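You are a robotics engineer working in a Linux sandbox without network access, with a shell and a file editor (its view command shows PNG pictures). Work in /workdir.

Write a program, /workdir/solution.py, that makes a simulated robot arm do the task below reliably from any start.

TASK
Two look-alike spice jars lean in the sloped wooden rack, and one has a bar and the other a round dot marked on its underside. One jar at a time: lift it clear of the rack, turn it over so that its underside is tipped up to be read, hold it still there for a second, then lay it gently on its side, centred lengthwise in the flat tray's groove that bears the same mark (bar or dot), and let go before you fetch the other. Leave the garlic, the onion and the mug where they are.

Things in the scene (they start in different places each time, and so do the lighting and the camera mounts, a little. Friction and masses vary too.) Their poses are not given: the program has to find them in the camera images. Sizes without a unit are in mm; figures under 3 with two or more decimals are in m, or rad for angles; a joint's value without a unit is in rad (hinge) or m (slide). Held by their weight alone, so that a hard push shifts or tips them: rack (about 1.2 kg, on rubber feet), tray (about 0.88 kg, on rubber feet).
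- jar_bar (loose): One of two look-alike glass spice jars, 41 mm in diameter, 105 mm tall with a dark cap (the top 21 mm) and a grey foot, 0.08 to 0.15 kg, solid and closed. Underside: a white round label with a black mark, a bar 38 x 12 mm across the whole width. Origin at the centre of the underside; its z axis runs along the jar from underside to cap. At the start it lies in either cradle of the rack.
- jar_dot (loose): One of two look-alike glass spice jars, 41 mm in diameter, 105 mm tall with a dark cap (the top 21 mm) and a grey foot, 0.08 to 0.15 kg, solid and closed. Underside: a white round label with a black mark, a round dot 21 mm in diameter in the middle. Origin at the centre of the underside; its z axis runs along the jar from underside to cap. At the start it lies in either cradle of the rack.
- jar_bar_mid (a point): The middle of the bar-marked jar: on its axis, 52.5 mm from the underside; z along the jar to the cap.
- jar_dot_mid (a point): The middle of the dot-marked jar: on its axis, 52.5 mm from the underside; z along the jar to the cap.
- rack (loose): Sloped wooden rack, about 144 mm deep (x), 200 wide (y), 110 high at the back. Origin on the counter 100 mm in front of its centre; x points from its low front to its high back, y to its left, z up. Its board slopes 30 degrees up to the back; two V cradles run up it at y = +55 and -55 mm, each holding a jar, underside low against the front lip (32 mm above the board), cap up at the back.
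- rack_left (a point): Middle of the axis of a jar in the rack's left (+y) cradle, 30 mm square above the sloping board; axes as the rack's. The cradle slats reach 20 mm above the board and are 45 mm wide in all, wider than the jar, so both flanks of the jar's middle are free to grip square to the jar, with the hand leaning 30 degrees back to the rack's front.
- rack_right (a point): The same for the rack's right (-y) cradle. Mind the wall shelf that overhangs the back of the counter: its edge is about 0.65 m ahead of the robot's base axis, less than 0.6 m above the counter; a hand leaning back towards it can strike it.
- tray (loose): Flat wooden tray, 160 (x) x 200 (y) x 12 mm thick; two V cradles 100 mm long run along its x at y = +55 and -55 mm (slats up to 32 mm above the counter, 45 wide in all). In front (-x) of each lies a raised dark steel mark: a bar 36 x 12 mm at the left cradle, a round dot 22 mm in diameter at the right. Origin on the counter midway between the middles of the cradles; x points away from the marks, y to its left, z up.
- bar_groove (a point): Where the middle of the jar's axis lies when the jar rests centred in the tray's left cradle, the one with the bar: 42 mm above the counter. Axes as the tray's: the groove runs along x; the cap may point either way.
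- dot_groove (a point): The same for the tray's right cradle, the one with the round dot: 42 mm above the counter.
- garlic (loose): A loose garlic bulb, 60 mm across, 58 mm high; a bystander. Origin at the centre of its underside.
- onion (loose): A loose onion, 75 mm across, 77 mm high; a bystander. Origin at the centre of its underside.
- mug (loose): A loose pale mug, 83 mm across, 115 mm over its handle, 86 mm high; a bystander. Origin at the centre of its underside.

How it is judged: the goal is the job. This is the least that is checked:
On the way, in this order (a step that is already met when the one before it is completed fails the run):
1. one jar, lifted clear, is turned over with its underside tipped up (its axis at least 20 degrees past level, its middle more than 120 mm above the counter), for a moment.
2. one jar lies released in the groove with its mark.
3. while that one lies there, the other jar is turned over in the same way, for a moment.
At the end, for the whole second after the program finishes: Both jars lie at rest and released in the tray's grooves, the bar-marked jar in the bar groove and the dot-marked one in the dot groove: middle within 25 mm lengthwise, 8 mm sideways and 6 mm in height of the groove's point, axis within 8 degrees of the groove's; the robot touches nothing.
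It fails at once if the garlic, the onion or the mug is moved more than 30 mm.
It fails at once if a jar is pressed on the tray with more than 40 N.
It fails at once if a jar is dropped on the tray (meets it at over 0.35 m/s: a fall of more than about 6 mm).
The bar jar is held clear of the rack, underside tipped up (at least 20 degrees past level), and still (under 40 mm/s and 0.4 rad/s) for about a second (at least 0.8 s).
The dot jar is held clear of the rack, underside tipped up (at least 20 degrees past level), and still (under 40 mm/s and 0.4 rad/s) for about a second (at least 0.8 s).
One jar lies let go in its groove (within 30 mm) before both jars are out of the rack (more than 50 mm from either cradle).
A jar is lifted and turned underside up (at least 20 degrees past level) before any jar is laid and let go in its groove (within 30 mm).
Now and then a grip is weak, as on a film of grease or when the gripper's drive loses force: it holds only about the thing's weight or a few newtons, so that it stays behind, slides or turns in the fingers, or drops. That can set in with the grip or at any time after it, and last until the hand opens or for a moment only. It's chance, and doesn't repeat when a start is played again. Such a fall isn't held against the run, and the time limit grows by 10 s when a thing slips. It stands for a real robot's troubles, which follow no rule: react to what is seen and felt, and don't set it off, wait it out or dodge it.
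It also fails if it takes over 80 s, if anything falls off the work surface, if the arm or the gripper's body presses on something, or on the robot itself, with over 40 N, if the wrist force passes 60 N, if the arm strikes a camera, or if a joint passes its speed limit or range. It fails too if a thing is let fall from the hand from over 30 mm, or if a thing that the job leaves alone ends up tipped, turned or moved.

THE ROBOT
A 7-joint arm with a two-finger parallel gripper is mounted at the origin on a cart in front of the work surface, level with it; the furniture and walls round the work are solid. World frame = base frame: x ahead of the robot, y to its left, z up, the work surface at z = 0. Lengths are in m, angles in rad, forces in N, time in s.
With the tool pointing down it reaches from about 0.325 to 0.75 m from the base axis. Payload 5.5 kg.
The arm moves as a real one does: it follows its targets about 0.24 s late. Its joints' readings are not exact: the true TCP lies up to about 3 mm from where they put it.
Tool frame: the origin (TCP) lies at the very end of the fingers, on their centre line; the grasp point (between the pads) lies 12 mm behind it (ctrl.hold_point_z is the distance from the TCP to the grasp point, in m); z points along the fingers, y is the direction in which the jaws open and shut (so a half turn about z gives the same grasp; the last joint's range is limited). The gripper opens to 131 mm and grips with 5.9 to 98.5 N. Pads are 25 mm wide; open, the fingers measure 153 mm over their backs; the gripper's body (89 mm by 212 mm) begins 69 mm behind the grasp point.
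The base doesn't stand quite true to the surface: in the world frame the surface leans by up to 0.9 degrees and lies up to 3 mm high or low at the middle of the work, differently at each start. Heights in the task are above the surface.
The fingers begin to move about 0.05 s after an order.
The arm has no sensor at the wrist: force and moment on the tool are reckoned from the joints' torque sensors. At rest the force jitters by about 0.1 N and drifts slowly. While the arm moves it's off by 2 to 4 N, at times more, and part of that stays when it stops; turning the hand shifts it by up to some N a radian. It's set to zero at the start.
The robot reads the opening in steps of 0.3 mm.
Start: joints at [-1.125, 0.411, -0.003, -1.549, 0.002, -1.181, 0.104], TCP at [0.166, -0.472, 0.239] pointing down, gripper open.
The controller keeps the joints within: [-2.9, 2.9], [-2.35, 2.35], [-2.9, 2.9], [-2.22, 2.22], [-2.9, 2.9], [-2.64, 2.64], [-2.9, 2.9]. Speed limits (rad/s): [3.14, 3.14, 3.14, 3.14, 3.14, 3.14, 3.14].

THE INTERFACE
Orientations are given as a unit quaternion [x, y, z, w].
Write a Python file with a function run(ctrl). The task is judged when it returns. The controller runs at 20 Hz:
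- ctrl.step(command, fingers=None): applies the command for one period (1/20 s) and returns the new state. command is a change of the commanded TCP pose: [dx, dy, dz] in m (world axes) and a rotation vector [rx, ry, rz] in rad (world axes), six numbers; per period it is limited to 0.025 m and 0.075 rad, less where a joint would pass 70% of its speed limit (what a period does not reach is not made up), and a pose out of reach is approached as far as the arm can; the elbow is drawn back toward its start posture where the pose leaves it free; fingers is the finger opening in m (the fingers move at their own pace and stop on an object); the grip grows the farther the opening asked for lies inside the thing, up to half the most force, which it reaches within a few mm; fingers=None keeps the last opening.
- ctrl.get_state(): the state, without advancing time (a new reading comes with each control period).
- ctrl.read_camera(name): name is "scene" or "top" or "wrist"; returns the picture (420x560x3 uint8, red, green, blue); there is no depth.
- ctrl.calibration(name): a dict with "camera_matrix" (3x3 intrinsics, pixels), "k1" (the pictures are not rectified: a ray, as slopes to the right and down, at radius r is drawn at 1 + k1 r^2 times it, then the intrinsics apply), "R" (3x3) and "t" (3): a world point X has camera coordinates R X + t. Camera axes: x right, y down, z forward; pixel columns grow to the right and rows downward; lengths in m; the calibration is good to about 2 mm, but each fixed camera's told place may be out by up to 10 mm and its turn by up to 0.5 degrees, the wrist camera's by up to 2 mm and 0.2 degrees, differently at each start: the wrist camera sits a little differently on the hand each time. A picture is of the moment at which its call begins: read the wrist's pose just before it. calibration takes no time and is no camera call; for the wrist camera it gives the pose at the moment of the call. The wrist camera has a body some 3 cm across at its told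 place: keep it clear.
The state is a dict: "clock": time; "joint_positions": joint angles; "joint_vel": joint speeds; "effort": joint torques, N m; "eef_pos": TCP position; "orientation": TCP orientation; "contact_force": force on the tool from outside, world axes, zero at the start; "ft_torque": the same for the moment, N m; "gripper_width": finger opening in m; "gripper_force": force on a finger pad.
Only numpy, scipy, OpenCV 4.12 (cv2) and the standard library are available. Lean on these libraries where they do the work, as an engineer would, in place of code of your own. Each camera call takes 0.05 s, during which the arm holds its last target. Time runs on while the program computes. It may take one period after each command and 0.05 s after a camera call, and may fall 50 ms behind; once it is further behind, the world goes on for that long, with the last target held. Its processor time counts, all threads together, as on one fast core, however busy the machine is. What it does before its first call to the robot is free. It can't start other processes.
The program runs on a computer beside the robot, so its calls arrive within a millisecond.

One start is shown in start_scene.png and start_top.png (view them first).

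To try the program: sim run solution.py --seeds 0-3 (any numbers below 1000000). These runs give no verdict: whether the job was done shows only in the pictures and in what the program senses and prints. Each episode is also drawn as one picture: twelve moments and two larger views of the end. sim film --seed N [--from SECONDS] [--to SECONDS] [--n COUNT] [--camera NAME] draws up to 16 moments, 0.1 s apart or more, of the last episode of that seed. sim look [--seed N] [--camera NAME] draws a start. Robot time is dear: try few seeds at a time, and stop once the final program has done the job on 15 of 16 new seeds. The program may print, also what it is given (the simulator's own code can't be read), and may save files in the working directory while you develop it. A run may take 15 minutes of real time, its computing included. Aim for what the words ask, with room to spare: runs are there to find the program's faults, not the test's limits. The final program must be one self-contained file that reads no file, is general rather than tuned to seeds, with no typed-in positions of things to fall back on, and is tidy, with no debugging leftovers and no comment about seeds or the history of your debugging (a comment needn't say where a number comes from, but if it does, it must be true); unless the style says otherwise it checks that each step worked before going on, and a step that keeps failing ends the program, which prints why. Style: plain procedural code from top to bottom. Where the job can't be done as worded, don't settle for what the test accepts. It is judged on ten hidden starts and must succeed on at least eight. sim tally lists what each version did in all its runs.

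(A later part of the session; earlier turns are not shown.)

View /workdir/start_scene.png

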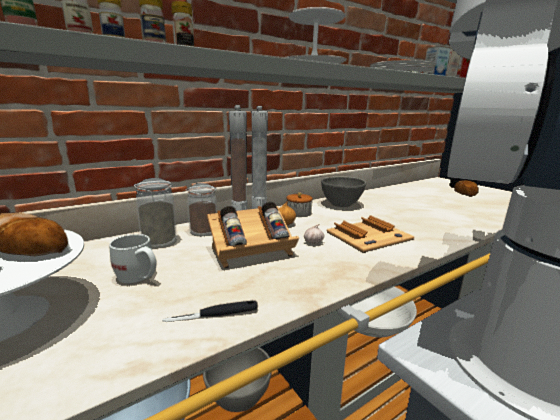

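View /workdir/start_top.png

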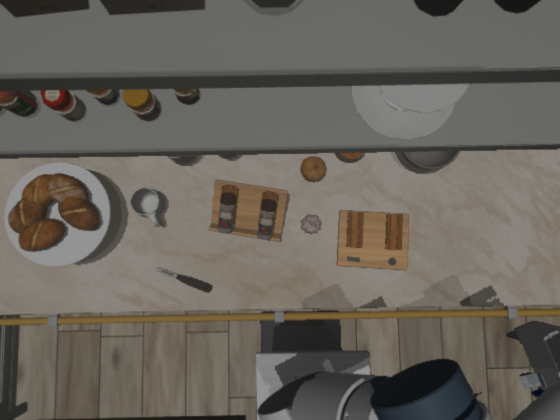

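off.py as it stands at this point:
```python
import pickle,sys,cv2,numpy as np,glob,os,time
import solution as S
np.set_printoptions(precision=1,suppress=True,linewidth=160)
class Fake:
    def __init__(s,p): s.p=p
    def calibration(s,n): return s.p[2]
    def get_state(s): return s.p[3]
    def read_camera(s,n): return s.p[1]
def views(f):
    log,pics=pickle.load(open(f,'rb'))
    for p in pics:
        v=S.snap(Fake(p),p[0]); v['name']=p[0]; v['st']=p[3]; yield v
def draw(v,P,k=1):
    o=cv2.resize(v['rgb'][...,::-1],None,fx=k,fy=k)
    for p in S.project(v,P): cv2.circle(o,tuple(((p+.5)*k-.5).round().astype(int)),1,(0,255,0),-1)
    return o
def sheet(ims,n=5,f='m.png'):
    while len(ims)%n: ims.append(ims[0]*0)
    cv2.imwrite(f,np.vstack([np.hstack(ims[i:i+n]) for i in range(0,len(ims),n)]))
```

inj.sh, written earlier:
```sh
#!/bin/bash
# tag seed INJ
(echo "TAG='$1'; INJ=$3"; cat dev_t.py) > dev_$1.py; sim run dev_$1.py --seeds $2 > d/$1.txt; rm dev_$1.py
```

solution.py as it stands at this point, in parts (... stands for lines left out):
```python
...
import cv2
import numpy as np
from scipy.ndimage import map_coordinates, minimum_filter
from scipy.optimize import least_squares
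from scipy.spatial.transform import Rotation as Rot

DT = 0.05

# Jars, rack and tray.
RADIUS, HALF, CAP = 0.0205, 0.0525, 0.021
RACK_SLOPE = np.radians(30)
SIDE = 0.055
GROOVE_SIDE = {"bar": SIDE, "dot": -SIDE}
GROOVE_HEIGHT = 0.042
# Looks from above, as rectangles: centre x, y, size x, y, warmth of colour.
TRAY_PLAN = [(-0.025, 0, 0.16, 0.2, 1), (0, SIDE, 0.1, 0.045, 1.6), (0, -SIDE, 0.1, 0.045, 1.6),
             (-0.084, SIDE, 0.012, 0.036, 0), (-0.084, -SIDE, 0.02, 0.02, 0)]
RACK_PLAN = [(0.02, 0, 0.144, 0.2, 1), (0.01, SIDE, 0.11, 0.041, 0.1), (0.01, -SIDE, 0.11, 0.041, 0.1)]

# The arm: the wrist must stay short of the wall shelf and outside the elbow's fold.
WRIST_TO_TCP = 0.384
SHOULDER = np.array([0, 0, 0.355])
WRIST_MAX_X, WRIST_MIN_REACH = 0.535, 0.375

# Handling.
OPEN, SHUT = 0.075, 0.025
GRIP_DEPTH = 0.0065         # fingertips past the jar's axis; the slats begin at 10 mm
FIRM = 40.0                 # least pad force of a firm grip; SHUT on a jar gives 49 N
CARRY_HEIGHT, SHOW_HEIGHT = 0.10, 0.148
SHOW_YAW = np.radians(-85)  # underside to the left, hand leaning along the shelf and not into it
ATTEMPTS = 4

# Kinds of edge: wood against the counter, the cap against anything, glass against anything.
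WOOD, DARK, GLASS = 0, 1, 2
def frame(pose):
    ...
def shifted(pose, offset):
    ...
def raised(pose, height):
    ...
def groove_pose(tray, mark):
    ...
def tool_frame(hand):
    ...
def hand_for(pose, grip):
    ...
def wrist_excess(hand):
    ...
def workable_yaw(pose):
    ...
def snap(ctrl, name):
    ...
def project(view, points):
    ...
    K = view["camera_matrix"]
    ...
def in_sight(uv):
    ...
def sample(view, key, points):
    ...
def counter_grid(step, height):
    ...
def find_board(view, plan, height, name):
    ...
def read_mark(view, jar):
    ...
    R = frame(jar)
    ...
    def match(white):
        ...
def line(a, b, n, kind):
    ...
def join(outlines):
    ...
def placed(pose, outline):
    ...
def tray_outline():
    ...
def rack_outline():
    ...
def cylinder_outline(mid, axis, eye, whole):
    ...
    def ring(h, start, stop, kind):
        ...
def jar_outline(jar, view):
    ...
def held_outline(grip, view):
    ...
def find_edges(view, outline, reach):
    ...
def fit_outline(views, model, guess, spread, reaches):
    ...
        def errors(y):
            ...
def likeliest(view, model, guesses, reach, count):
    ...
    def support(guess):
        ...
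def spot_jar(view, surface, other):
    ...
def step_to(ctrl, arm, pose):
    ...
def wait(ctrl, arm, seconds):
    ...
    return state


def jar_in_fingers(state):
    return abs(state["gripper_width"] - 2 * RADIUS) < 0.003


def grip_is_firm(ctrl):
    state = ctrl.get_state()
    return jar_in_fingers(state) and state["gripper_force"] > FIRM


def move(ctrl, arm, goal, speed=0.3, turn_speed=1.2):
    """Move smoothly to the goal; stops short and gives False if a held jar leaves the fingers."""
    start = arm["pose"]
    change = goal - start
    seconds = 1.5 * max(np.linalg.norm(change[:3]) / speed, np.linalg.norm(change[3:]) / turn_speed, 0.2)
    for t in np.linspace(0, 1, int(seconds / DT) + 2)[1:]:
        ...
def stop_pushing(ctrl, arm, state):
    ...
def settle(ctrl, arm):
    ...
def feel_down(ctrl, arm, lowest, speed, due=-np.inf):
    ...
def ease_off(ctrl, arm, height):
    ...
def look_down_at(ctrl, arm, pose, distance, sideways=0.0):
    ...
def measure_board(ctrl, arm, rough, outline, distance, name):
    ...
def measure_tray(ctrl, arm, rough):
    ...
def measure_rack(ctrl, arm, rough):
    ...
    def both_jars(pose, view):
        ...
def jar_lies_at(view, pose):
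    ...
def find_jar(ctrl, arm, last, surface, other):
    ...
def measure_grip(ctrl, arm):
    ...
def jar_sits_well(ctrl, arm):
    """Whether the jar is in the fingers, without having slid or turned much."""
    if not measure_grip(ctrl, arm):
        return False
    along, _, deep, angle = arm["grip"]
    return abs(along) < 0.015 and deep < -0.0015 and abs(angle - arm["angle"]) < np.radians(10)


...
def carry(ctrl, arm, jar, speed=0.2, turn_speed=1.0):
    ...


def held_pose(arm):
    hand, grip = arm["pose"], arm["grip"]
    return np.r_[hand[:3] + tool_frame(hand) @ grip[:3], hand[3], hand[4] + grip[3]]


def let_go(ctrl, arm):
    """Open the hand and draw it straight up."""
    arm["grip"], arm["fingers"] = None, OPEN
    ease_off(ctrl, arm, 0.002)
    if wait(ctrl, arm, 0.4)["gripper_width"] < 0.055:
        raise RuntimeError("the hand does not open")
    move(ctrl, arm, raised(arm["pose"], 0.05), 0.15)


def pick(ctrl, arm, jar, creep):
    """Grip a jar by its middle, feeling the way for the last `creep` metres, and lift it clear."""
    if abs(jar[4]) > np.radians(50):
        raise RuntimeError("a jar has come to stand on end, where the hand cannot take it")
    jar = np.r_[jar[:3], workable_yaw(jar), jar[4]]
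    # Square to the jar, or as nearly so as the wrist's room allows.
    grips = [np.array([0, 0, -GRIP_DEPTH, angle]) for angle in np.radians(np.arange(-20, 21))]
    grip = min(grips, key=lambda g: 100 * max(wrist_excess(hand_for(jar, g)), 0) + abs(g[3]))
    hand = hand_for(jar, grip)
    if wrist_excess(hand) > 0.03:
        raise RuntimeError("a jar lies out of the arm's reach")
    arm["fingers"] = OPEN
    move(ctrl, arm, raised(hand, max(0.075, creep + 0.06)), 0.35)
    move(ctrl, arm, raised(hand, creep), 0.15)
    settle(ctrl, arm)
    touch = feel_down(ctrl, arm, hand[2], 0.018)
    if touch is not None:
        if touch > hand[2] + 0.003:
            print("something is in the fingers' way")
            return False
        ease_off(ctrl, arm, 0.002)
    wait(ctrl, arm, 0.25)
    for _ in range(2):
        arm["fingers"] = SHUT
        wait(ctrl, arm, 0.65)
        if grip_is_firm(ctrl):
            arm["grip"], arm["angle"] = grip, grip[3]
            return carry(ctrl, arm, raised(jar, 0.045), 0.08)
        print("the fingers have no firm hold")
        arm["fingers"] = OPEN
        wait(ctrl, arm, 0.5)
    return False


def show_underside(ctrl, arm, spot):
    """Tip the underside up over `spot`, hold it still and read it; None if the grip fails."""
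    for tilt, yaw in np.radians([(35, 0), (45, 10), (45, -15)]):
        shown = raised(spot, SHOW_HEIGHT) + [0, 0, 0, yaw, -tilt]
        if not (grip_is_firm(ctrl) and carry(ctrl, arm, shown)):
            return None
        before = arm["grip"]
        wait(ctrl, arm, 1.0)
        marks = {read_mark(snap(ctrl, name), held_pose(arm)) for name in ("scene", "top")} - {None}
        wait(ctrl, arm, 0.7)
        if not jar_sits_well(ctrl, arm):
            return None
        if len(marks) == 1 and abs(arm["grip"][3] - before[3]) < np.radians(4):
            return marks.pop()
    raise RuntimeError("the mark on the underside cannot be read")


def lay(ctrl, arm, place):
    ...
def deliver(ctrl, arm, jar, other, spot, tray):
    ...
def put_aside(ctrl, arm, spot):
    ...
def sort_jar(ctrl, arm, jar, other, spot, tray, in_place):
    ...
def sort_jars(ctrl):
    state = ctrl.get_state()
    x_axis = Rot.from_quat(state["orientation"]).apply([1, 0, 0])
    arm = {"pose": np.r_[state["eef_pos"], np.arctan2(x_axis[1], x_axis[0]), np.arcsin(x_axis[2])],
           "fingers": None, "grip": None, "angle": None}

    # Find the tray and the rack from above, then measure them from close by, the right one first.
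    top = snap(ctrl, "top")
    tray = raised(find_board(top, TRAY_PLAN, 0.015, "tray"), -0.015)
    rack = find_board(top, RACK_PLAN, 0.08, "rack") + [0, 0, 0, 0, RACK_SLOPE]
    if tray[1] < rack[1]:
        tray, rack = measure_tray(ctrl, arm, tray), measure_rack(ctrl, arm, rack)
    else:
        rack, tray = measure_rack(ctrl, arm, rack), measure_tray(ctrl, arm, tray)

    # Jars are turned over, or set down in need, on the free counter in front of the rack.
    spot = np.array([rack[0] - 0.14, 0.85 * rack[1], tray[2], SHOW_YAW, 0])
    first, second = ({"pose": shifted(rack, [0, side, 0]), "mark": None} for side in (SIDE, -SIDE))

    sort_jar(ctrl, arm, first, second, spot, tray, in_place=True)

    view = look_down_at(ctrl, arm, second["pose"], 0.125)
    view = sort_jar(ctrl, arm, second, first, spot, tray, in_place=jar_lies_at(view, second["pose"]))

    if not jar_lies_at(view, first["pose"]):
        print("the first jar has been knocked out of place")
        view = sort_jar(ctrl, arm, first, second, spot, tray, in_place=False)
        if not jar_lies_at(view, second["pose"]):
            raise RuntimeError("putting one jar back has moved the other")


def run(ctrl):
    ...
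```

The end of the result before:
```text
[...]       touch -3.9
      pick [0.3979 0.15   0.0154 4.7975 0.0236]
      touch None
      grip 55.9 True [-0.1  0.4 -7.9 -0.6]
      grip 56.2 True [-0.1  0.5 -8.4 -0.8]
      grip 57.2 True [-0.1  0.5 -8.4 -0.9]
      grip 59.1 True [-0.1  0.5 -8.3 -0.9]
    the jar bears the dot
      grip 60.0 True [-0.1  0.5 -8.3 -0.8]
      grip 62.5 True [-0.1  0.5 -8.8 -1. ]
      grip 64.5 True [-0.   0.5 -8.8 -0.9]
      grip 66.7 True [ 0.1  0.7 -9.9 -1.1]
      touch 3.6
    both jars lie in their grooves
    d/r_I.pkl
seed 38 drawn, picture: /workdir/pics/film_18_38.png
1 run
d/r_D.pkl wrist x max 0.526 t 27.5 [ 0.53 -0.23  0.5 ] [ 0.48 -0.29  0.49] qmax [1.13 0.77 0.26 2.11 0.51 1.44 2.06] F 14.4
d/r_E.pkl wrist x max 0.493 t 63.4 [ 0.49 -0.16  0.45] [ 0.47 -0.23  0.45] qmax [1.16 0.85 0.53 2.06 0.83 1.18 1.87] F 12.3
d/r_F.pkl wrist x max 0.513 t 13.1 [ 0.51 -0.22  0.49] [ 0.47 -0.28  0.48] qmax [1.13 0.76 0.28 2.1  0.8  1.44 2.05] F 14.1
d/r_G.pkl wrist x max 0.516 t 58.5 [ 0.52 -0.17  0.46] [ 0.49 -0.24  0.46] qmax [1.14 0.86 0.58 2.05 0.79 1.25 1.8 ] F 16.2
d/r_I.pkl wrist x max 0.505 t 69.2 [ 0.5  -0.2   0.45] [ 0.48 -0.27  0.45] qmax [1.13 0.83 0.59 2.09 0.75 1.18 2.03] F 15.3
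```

```bash
cd /workdir; ls -la d/r_H.pkl; python3 -c "
import pickle,numpy as np
log,p=pickle.load(open('d/r_H.pkl','rb'))
last=None
for c,g,s in log:
    k=(g,round(s['gripper_force']/3),round(s['gripper_width']*500))
    if k!=last and 48<s['clock']<75: print(round(s['clock'],2),g,s['contact_force'].round(1),round(s['gripper_width']*1e3,1),round(s['gripper_force'],1))
    last=k
"; sim tally | tail -20
```

```text
versions 1-1: 1 runs
version 2, probe1.py: 3 runs, on seeds 6,11,20; peak wrist force 2 N, highest fall 0 mm, largest shift of a thing to be left alone 0 mm
version 3, dev.py: 1 runs, on seeds 11; peak wrist force 13 N, highest fall 0 mm, largest shift of a thing to be left alone 0 mm
version 4, dev.py: 5 runs, on seeds 11,20-23; peak wrist force 21 N, highest fall 646 mm, largest shift of a thing to be left alone 0 mm
version 5, dev_A.py: 1 runs, on seeds 30; peak wrist force 11 N, highest fall 158 mm, largest shift of a thing to be left alone 0 mm
version 6, dev_B.py: 1 runs, on seeds 31; peak wrist force 7 N, highest fall 682 mm, largest shift of a thing to be left alone 32 mm
version 7, dev_C.py: 1 runs, on seeds 32; peak wrist force 33 N, highest fall 0 mm, largest shift of a thing to be left alone 0 mm
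version 8, dev_G.py: 1 runs, on seeds 36; peak wrist force 14 N, highest fall 7 mm, largest shift of a thing to be left alone 0 mm
version 9, dev_F.py: 1 runs, on seeds 35; peak wrist force 13 N, highest fall 69 mm, largest shift of a thing to be left alone 0 mm
version 10, dev_E.py: 1 runs, on seeds 34; peak wrist force 11 N, highest fall 25 mm, largest shift of a thing to be left alone 1 mm
version 11, dev_D.py: 1 runs, on seeds 33; peak wrist force 13 N, highest fall 24 mm, largest shift of a thing to be left alone 0 mm
version 12, dev_I.py: 1 runs, on seeds 38; peak wrist force 10 N, highest fall 0 mm, largest shift of a thing to be left alone 0 mm
version 13, dev_H.py: 1 runs, on seeds 37; peak wrist force 23 N, highest fall 0 mm, largest shift of a thing to be left alone 0 mm
The program as it stands hasn't run.
ls: cannot access 'd/r_H.pkl': No such file or directory
Traceback (most recent call last):
  File "<string>", line 3, in <module>
    log,p=pickle.load(open('d/r_H.pkl','rb'))
                      ~~~~^^^^^^^^^^^^^^^^^^
FileNotFoundError: [Errno 2] No such file or directory: 'd/r_H.pkl'
```

```bash
cd /workdir; sim film --seed 37 --from 50 --to 54.5 --n 16 --camera wrist; python3 -c "
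from off import *
import glob
for f in sorted(glob.glob('d/r_[A-I].pkl'))+sorted(glob.glob('d/r_187*')):
    log,p=pickle.load(open(f,'rb'))
    if f.endswith('B.pkl'):
        v=next(views(f)); v['rgb']=p[0][1]
        P=np.array([[x,y,.03] for x in (.35,.4,.45,.5) for y in np.arange(-.2,.2,.01)]); cv2.imwrite('m.png',draw(v,P,3)[450:1000,500:1400])
    C=[s for c,g,s in log if s['gripper_force']>1]
    print(f,min(round(s['gripper_force']) for s in C[5:]),sorted(set(round(s['gripper_width']*1e3,1) for s in C)))
"
```

View /workdir/m.png

View /workdir/pics/part_3_37.png

```text
picture: /workdir/pics/part_3_37.png
d/r_A.pkl 49 [40.3]
d/r_B.pkl 49 [40.3]
d/r_C.pkl 49 [40.3]
d/r_D.pkl 49 [40.3]
d/r_E.pkl 49 [40.3]
d/r_F.pkl 10 [40.3, 40.6]
d/r_G.pkl 49 [40.3]
d/r_I.pkl 49 [40.3]
d/r_18749484.pkl 49 [40.3]
d/r_18753593.pkl 49 [40.3]
d/r_18756881.pkl 49 [40.3]
d/r_18765247.pkl 27 [40.3]
```

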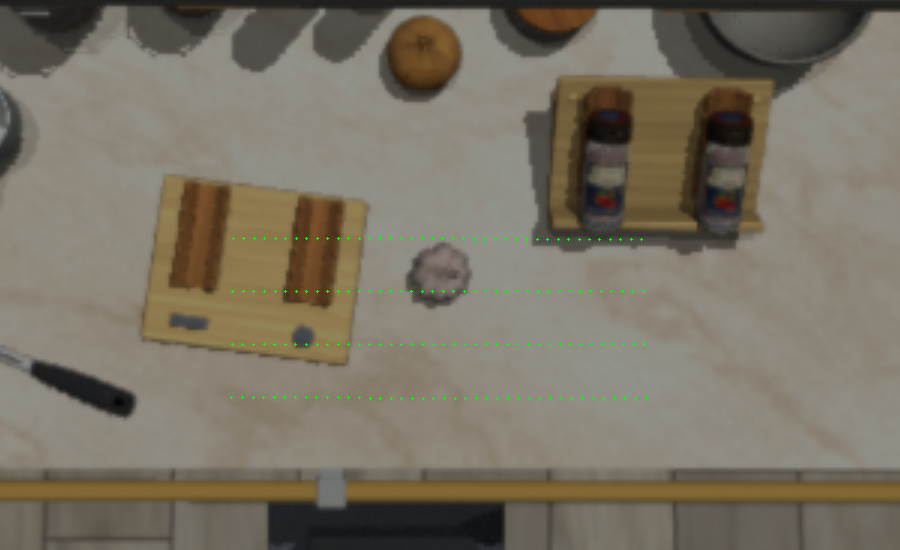

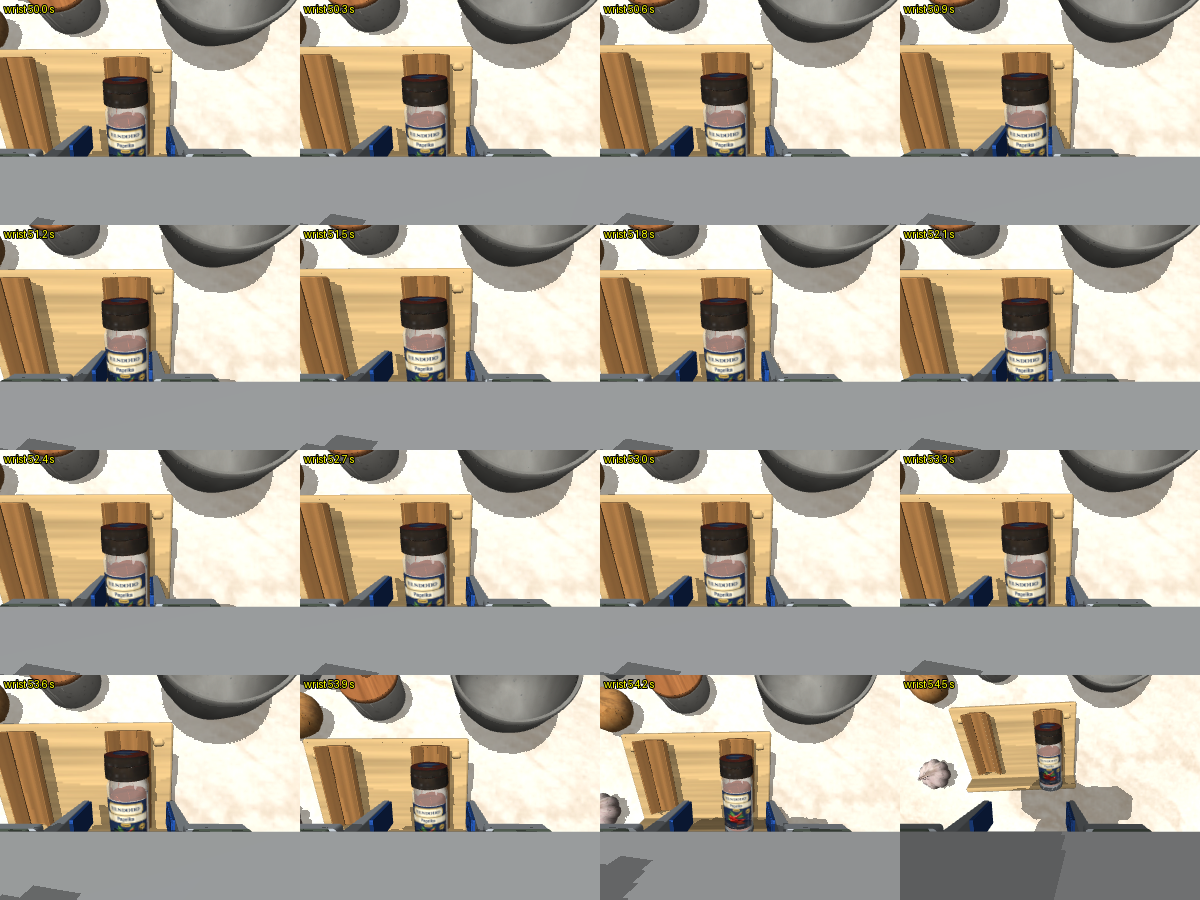

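```bash
cd /workdir; python3 - <<'E'
s=open('solution.py').read()
def rep(a,b):
    global s
    assert s.count(a)==1,a
    s=s.replace(a,b)
a=s.index("    for _ in range(2):\n        arm[\"fingers\"] = SHUT");b=s.index("def show_underside")
s=s[:a]+'''    state = close_hand(ctrl, arm)
    if not jar_in_fingers(state) or state["gripper_force"] < FIRM:
        print(f"no firm hold ({state['gripper_width'] * 1000:.1f} mm, {state['gripper_force']:.0f} N): gripping again")
        arm["fingers"] = OPEN
        wait(ctrl, arm, 0.4)
        if state["gripper_width"] > 2 * RADIUS:  # the pads have caught the slats
            move(ctrl, arm, raised(arm["pose"], 0.003))
        if not jar_in_fingers(close_hand(ctrl, arm)):
            return False
    arm["grip"], arm["angle"] = grip, grip[3]
    return carry(ctrl, arm, raised(jar, 0.045), 0.08)


'''+s[b:]
rep('''def let_go(''','''def close_hand(ctrl, arm):
    arm["fingers"] = SHUT
    return wait(ctrl, arm, 0.65)


def let_go(''')
rep('''def grip_is_firm(ctrl):
    state = ctrl.get_state()
    return jar_in_fingers(state) and state["gripper_force"] > FIRM


''','')
rep("if not (grip_is_firm(ctrl) and carry(ctrl, arm, shown)):","if not carry(ctrl, arm, shown):")
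rep('return abs(state["gripper_width"] - 2 * RADIUS) < 0.003','return -0.003 < state["gripper_width"] - 2 * RADIUS < 0.001')
rep("GRIP_DEPTH = 0.0065 ","GRIP_DEPTH = 0.006  ")
rep("rack[0] - 0.14, 0.85 * rack[1], tray[2],","rack[0] - 0.155, 0.85 * rack[1], rack[2] - RACK_HEIGHT,")
rep("RACK_SLOPE = np.radians(30)\n","RACK_SLOPE = np.radians(30)\nRACK_HEIGHT = 0.084         # of the jars' middles in the rack\n")
rep("find_board(top, RACK_PLAN, 0.08,","find_board(top, RACK_PLAN, RACK_HEIGHT,")
rep('''    along, _, deep, angle = arm["grip"]
''','''    if ctrl.get_state()["gripper_force"] < FIRM:
        print("the grip is slack")
    along, _, deep, angle = arm["grip"]
''')
open('solution.py','w').write(s)
E
./inj.sh J 37 "[(1,'skew',(-.008,-7))]"; cat d/J.txt; cat solution.py | sed -n '290,700p'
```

```text
seed 37: ran (51.18 s, 0.07 s of it while the program computed)
  peaks (forces smoothed over 0.04 s; joint_speed as a share of its limit): {'wrist_N': 7.18, 'joint_speed': 0.5}
  printed:
      pick [ 0.5262 -0.1285  0.0817  0.0777  0.5237]
      touch None
      grip 10.3 True [-0.8 -0.2 -3.9 -2.2]
    INJECT 1 skew 10.3
      grip 11.6 True [-0.9 -0.3 -3.1 -2.3]
      grip 14.2 True [-0.9 -0.3 -2.7 -2.2]
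      grip 16.1 True [-0.9 -0.3 -2.7 -2.2]
    the jar bears the bar
      grip 16.9 True [-0.9 -0.2 -2.8 -2.1]
      grip 19.4 True [-0.9 -0.2 -2.9 -2.1]
      grip 21.1 True [-0.9 -0.2 -2.9 -2. ]
      grip 23.4 True [-0.8  0.1 -4.  -2.3]
      touch 0.8
    INJECT skew (-0.008, -7)
      pick [ 0.5273 -0.2388  0.0786  0.0777  0.4015]
      touch None
      grip 33.8 True [ 9.1 -0.6 -6.2  6.6]
      grip 35.2 True [ 9.1 -0.7 -6.2  6.4]
      grip 37.8 True [ 9.2 -0.6 -6.   6.2]
      grip 39.7 True [ 9.2 -0.6 -5.9  6.3]
    the jar bears the dot
      grip 40.5 True [ 9.2 -0.6 -6.1  6.3]
      grip 42.4 True [ 9.2 -0.5 -6.2  6.3]
      grip 44.1 True [ 9.2 -0.5 -6.7  6.4]
      grip 46.3 True [ 9.2 -0.4 -7.   6.2]
      touch 3.7
    both jars lie in their grooves
    d/r_J.pkl
seed 37 drawn, picture: /workdir/pics/film_20_37.png
1 run
        caps += [np.r_[high, yaw, RACK_SLOPE] for yaw in np.radians(np.arange(-45, 46, 15))]
    guesses = [shifted(cap, [CAP / 2 - HALF, 0, 0]) for cap in caps]
    fits = [fit_outline([view], jar_outline, guess, [0.02, 0.02, 0.02, 0.2, 0.2], [7, 4, 2])
            for guess in likeliest(view, jar_outline, guesses, 5, 8)]
    fits = [(met, jar) for jar, met in fits if met > 0.7 and np.linalg.norm(jar[:2] - other[:2]) > 0.03]
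    return max(fits, key=lambda fit: fit[0])[1] if fits else None


# ---------------------------------------------------------------- motion
# `arm` holds the commanded "pose" and "fingers", and while a jar is held its "grip"
# and the "angle" at which it was taken.

def step_to(ctrl, arm, pose):
    turn = Rot.from_matrix(frame(pose) @ frame(arm["pose"]).T).as_rotvec()
    state = ctrl.step(np.r_[pose[:3] - arm["pose"][:3], turn], arm["fingers"])
    arm["pose"] = pose
    return state


def wait(ctrl, arm, seconds):
    for _ in range(round(seconds / DT)):
        state = step_to(ctrl, arm, arm["pose"])
    return state


def jar_in_fingers(state):
    return -0.003 < state["gripper_width"] - 2 * RADIUS < 0.001


def move(ctrl, arm, goal, speed=0.3, turn_speed=1.2):
    """Move smoothly to the goal; stops short and gives False if a held jar leaves the fingers."""
    start = arm["pose"]
    change = goal - start
    seconds = 1.5 * max(np.linalg.norm(change[:3]) / speed, np.linalg.norm(change[3:]) / turn_speed, 0.2)
    for t in np.linspace(0, 1, int(seconds / DT) + 2)[1:]:
        state = step_to(ctrl, arm, start + t * t * (3 - 2 * t) * change)
        if np.linalg.norm(state["contact_force"]) > 30:
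            stop_pushing(ctrl, arm, state)
            raise RuntimeError("the hand has run into something")
        if arm["grip"] is not None and state["gripper_width"] < 2 * RADIUS - 0.005:
            return False
    return True


def stop_pushing(ctrl, arm, state):
    """Take back the way by which the command is ahead of the arm."""
    while np.linalg.norm(lead := arm["pose"][:3] - state["eef_pos"]) > 1e-6:
        step_to(ctrl, arm, arm["pose"] - np.r_[lead * min(1, 0.02 / np.linalg.norm(lead)), 0, 0])


def settle(ctrl, arm):
    """Let the arm come to rest and make up what it is short of its commanded pose."""
    for _ in range(4):
        state = wait(ctrl, arm, 0.5)
        shift = arm["pose"][:3] - state["eef_pos"]
        turn = (Rot.from_matrix(tool_frame(arm["pose"])) * Rot.from_quat(state["orientation"]).inv()).as_rotvec()
        if np.linalg.norm(shift) < 0.002 and np.linalg.norm(turn) < 0.015:
            return
        ctrl.step(np.r_[shift, turn], arm["fingers"])
    if np.linalg.norm(shift) > 0.005:
        raise RuntimeError("the arm does not reach its pose")


def feel_down(ctrl, arm, lowest, speed, due=-np.inf):
    """Lower the hand to `lowest` or until it touches; gives the height of the touch, or None.

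    The reckoned force wanders by some newtons, so a touch above the height `due` needs more proof.
    """
    forces = []
    steps = int((arm["pose"][2] - lowest) / (speed * DT)) + 1
    for pose in np.linspace(arm["pose"], raised(arm["pose"], lowest - arm["pose"][2]), steps + 1)[1:]:
        state = step_to(ctrl, arm, pose)
        forces.append(state["contact_force"][2])
        height = state["eef_pos"][2]
        if forces[-1] - np.median(forces[-16:]) > (4 if height < due else 8):
            return height
    return None


def ease_off(ctrl, arm, height):
    """Command the hand to `height` above where it now is, to end a push."""
    step_to(ctrl, arm, raised(arm["pose"], ctrl.get_state()["eef_pos"][2] + height - arm["pose"][2]))


# ---------------------------------------------------------------- looking

def look_down_at(ctrl, arm, pose, distance, sideways=0.0):
    """A wrist view with `pose` well inside it, from `distance` ahead of the fingertips."""
    hand = hand_for(np.r_[pose[:3], workable_yaw(pose), 0], [0.055, 0.02 + sideways, distance, 0])
    hand[0] = min(hand[0], WRIST_MAX_X)
    hand[:2] *= max(1, 0.35 / np.linalg.norm(hand[:2]))
    move(ctrl, arm, hand, 0.35)
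    settle(ctrl, arm)
    return snap(ctrl, "wrist")


def measure_board(ctrl, arm, rough, outline, distance, name):
    for sideways in (0, 0.03, -0.03):
        view = look_down_at(ctrl, arm, rough, distance, sideways)
        pose, met = fit_outline([view], lambda p, _: placed(p, outline), rough,
                                [0.02, 0.02, 0.01, 0.1, 0.002], [25, 10, 4, 2])
        if met > 0.7:
            return pose, view
    raise RuntimeError(f"the {name}'s outline does not fit the wrist camera's picture")


def measure_tray(ctrl, arm, rough):
    return measure_board(ctrl, arm, rough, tray_outline(), 0.18, "tray")[0]


def measure_rack(ctrl, arm, rough):
    """The pose midway between the two jars."""
    def both_jars(pose, view):
        return join([jar_outline(shifted(pose, [0, side, 0]), view) for side in (SIDE, -SIDE)])

    rack, view = measure_board(ctrl, arm, rough, rack_outline(), 0.125, "rack")
    rack, met = fit_outline([view], both_jars, rack, [0.004, 0.004, 0.002, 0.01, 0.003], [4, 2])
    if met < 0.6:
        raise RuntimeError("the rack does not hold two jars")
    return rack


def jar_lies_at(view, pose):
    """Whether a wrist view shows a jar lying at `pose`, give or take a little."""
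    jar, met = fit_outline([view], jar_outline, pose, [0.008, 0.002, 0.001, 0.02, 0.01], [8, 3, 2])
    offset = frame(pose).T @ (jar[:3] - pose[:3])
    return met > 0.7 and (abs(offset) < [0.012, 0.004, 0.004]).all() and (abs(jar[3:] - pose[3:]) < 0.1).all()


def find_jar(ctrl, arm, last, surface, other):
    """Find a jar that has got away, searching outward from its last known pose."""
    for sideways in (0, 0, 0.25, -0.25):
        centre = np.array([np.clip(last[0], 0.42, 0.5), np.clip(last[1] + sideways, -0.4, 0.4), surface, 0, 0])
        jar = spot_jar(look_down_at(ctrl, arm, centre, 0.26), surface, other)
        if jar is None:
            continue
        distance = max(0.1, 0.17 - jar[2])
        views = [look_down_at(ctrl, arm, jar, distance, side) for side in (-0.04, 0.04)]
        jar, met = fit_outline(views, jar_outline, jar, [0.02, 0.02, 0.02, 0.2, 0.2], [14, 7, 3, 2])
        if met > 0.7:
            return jar
        last = jar
    raise RuntimeError("a jar has got away and is not to be found lying at rest on the counter")


def measure_grip(ctrl, arm):
    """Measure the jar's place in the fingers anew; False if it is not seen there."""
    if not jar_in_fingers(ctrl.get_state()):
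        return False
    view, before = snap(ctrl, "wrist"), arm["grip"]
    spread = np.array([0.004, 0.002, 0.002, 0.05])
    grip, met = fit_outline([view], held_outline, before, spread, [4, 2])
    if met < 0.7:
        guesses = [np.array([x, before[1], -0.003, before[3] + turn])
                   for x in np.arange(-0.03, 0.041, 0.005) for turn in np.radians(np.arange(-60, 61, 10))]
        grip, met = max((fit_outline([view], held_outline, guess, spread * [2, 1, 2, 3], [10, 4, 2])
                         for guess in likeliest(view, held_outline, guesses, 7, 4)), key=lambda fit: fit[1])
    if met < 0.6:
        return False
    arm["grip"] = grip
    return True


def jar_sits_well(ctrl, arm):
    """Whether the jar is in the fingers, without having slid or turned much."""
    if not measure_grip(ctrl, arm):
        return False
    if ctrl.get_state()["gripper_force"] < FIRM:
        print("the grip is slack")
    along, _, deep, angle = arm["grip"]
    return abs(along) < 0.015 and deep < -0.0015 and abs(angle - arm["angle"]) < np.radians(10)


# ---------------------------------------------------------------- handling

def carry(ctrl, arm, jar, speed=0.2, turn_speed=1.0):
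    """Bring the held jar to a pose, and check the grip there."""
    return move(ctrl, arm, hand_for(jar, arm["grip"]), speed, turn_speed) and jar_sits_well(ctrl, arm)


def held_pose(arm):
    hand, grip = arm["pose"], arm["grip"]
    return np.r_[hand[:3] + tool_frame(hand) @ grip[:3], hand[3], hand[4] + grip[3]]


def close_hand(ctrl, arm):
    arm["fingers"] = SHUT
    return wait(ctrl, arm, 0.65)


def let_go(ctrl, arm):
    """Open the hand and draw it straight up."""
    arm["grip"], arm["fingers"] = None, OPEN
    ease_off(ctrl, arm, 0.002)
    if wait(ctrl, arm, 0.4)["gripper_width"] < 0.055:
        raise RuntimeError("the hand does not open")
    move(ctrl, arm, raised(arm["pose"], 0.05), 0.15)


def pick(ctrl, arm, jar, creep):
    """Grip a jar by its middle, feeling the way for the last `creep` metres, and lift it clear."""
    if abs(jar[4]) > np.radians(50):
        raise RuntimeError("a jar has come to stand on end, where the hand cannot take it")
    jar = np.r_[jar[:3], workable_yaw(jar), jar[4]]
    # Square to the jar, or as nearly so as the wrist's room allows.
    grips = [np.array([0, 0, -GRIP_DEPTH, angle]) for angle in np.radians(np.arange(-20, 21))]
    grip = min(grips, key=lambda g: 100 * max(wrist_excess(hand_for(jar, g)), 0) + abs(g[3]))
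    hand = hand_for(jar, grip)
    if wrist_excess(hand) > 0.03:
        raise RuntimeError("a jar lies out of the arm's reach")
    arm["fingers"] = OPEN
    move(ctrl, arm, raised(hand, max(0.075, creep + 0.06)), 0.35)
    move(ctrl, arm, raised(hand, creep), 0.15)
    settle(ctrl, arm)
    touch = feel_down(ctrl, arm, hand[2], 0.018)
    if touch is not None:
        if touch > hand[2] + 0.003:
            print("something is in the fingers' way")
            return False
        ease_off(ctrl, arm, 0.002)
    wait(ctrl, arm, 0.25)
    state = close_hand(ctrl, arm)
    if not jar_in_fingers(state) or state["gripper_force"] < FIRM:
        print(f"no firm hold ({state['gripper_width'] * 1000:.1f} mm, {state['gripper_force']:.0f} N): gripping again")
        arm["fingers"] = OPEN
        wait(ctrl, arm, 0.4)
        if state["gripper_width"] > 2 * RADIUS:  # the pads have caught the slats
            move(ctrl, arm, raised(arm["pose"], 0.003))
        if not jar_in_fingers(close_hand(ctrl, arm)):
            return False
    arm["grip"], arm["angle"] = grip, grip[3]
    return carry(ctrl, arm, raised(jar, 0.045), 0.08)


def show_underside(ctrl, arm, spot):
    """Tip the underside up over `spot`, hold it still and read it; None if the grip fails."""
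    for tilt, yaw in np.radians([(35, 0), (45, 10), (45, -15)]):
        shown = raised(spot, SHOW_HEIGHT) + [0, 0, 0, yaw, -tilt]
        if not carry(ctrl, arm, shown):
            return None
        before = arm["grip"]
        wait(ctrl, arm, 1.0)
        marks = {read_mark(snap(ctrl, name), held_pose(arm)) for name in ("scene", "top")} - {None}
        wait(ctrl, arm, 0.7)
        if not jar_sits_well(ctrl, arm):
            return None
        if len(marks) == 1 and abs(arm["grip"][3] - before[3]) < np.radians(4):
            return marks.pop()
    raise RuntimeError("the mark on the underside cannot be read")


def lay(ctrl, arm, place):
    """Lower the held jar until it rests at `place`, and let go; False if it does not come to rest there."""
    for _ in range(3):
        hand = hand_for(place, arm["grip"])
        if wrist_excess(hand) > 0.025 or not move(ctrl, arm, raised(hand, 0.013), 0.12, 0.8):
            return False
        settle(ctrl, arm)
        if not measure_grip(ctrl, arm):
            return False
        if (abs(hand_for(place, arm["grip"]) - hand) < [0.004, 0.004, 0.005, 1, 0.04]).all():
            break
    # A slack grip lets the jar slide up the pads unfelt, until the fingertips themselves touch.
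    touch = feel_down(ctrl, arm, hand[2] - 0.02, 0.008, due=hand[2] + 0.005)
    if touch is None or touch > hand[2] + 0.009:
        ease_off(ctrl, arm, 0.01)
        return False
    let_go(ctrl, arm)
    return True


def deliver(ctrl, arm, jar, other, spot, tray):
    """Take the lifted jar to be read, if it has not been, and to its groove; False if that goes wrong.

    It travels low and along its own axis, so that it would not roll far if it fell.
    """
    here = held_pose(arm)
    if jar["mark"] is None:
        if not carry(ctrl, arm, np.r_[spot[:2], max(here[2], spot[2] + CARRY_HEIGHT), here[3], 0]):
            return False
        jar["mark"] = show_underside(ctrl, arm, spot)
        if jar["mark"] is None:
            return False
        print(f"the jar bears the {jar['mark']}")
        if jar["mark"] == other["mark"]:
            raise RuntimeError("both jars were read as bearing the same mark")
    groove = groove_pose(tray, jar["mark"])
    here = held_pose(arm)
    route = [np.r_[here[:2], spot[2] + CARRY_HEIGHT, here[3], 0],
             np.r_[spot[0], groove[1], spot[2] + CARRY_HEIGHT, spot[3], 0],
             raised(groove, CARRY_HEIGHT - GROOVE_HEIGHT)]
    return all(carry(ctrl, arm, pose, 0.25, 1.2) for pose in route) and lay(ctrl, arm, groove)


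def put_aside(ctrl, arm, spot):
    """Set a badly held jar down on the free counter at `spot`, to be gripped afresh."""
    here = held_pose(arm)
    height = max(here[2], spot[2] + CARRY_HEIGHT)
    route = [np.r_[here[:2], height, here[3:]], np.r_[spot[:2], height, spot[3], 0]]
    return (all(move(ctrl, arm, hand_for(pose, arm["grip"]), 0.2, 1.0) for pose in route)
            and lay(ctrl, arm, raised(spot, RADIUS)))


def sort_jar(ctrl, arm, jar, other, spot, tray, in_place):
    """Get one jar into its groove, starting over from wherever it is when something goes wrong.

    `in_place` says that it is known to lie at jar["pose"]. Gives the view of the tray that confirms the result.
    """
    for attempt in range(ATTEMPTS):
        creep = 0.008
        if attempt > 0 or not in_place:
            jar["pose"], creep = find_jar(ctrl, arm, jar["pose"], tray[2], other["pose"]), 0.06
        if pick(ctrl, arm, jar["pose"], creep) and deliver(ctrl, arm, jar, other, spot, tray):
            jar["pose"] = groove_pose(tray, jar["mark"])
            view = look_down_at(ctrl, arm, raised(tray, GROOVE_HEIGHT), 0.13)
            if jar_lies_at(view, jar["pose"]):
                return view
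            print("the jar does not lie well in its groove")
            continue
        if arm["grip"] is not None and jar_in_fingers(ctrl.get_state()):
            print("the jar is not held or placed well: setting it down for a new grip")
            if put_aside(ctrl, arm, spot):
                jar["pose"] = raised(spot, RADIUS)
                continue
            if jar_in_fingers(ctrl.get_state()):
                raise RuntimeError("a badly held jar cannot be set down")
        if arm["grip"] is not None:
            print("the jar has slipped out of the fingers")
            jar["pose"] = held_pose(arm)
        let_go(ctrl, arm)
    raise RuntimeError(f"a jar is not in its groove after {ATTEMPTS} attempts")


def sort_jars(ctrl):
    state = ctrl.get_state()
    x_axis = Rot.from_quat(state["orientation"]).apply([1, 0, 0])
    arm = {"pose": np.r_[state["eef_pos"], np.arctan2(x_axis[1], x_axis[0]), np.arcsin(x_axis[2])],
           "fingers": None, "grip": None, "angle": None}

    # Find the tray and the rack from above, then measure them from close by, the right one first.
    top = snap(ctrl, "top")
    tray = raised(find_board(top, TRAY_PLAN, 0.015, "tray"), -0.015)
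    rack = find_board(top, RACK_PLAN, RACK_HEIGHT, "rack") + [0, 0, 0, 0, RACK_SLOPE]
    if tray[1] < rack[1]:
        tray, rack = measure_tray(ctrl, arm, tray), measure_rack(ctrl, arm, rack)
    else:
        rack, tray = measure_rack(ctrl, arm, rack), measure_tray(ctrl, arm, tray)

    # Jars are turned over, or set down in need, on the free counter in front of the rack.
    spot = np.array([rack[0] - 0.155, 0.85 * rack[1], rack[2] - RACK_HEIGHT, SHOW_YAW, 0])
    first, second = ({"pose": shifted(rack, [0, side, 0]), "mark": None} for side in (SIDE, -SIDE))

    sort_jar(ctrl, arm, first, second, spot, tray, in_place=True)

    view = look_down_at(ctrl, arm, second["pose"], 0.125)
    view = sort_jar(ctrl, arm, second, first, spot, tray, in_place=jar_lies_at(view, second["pose"]))

    if not jar_lies_at(view, first["pose"]):
        print("the first jar has been knocked out of place")
        view = sort_jar(ctrl, arm, first, second, spot, tray, in_place=False)
        if not jar_lies_at(view, second["pose"]):
            raise RuntimeError("putting one jar back has moved the other")


def run(ctrl):
    try:
        sort_jars(ctrl)
        print("both jars lie in their grooves")
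    except RuntimeError as reason:
        print(f"stopped: {reason}")
```

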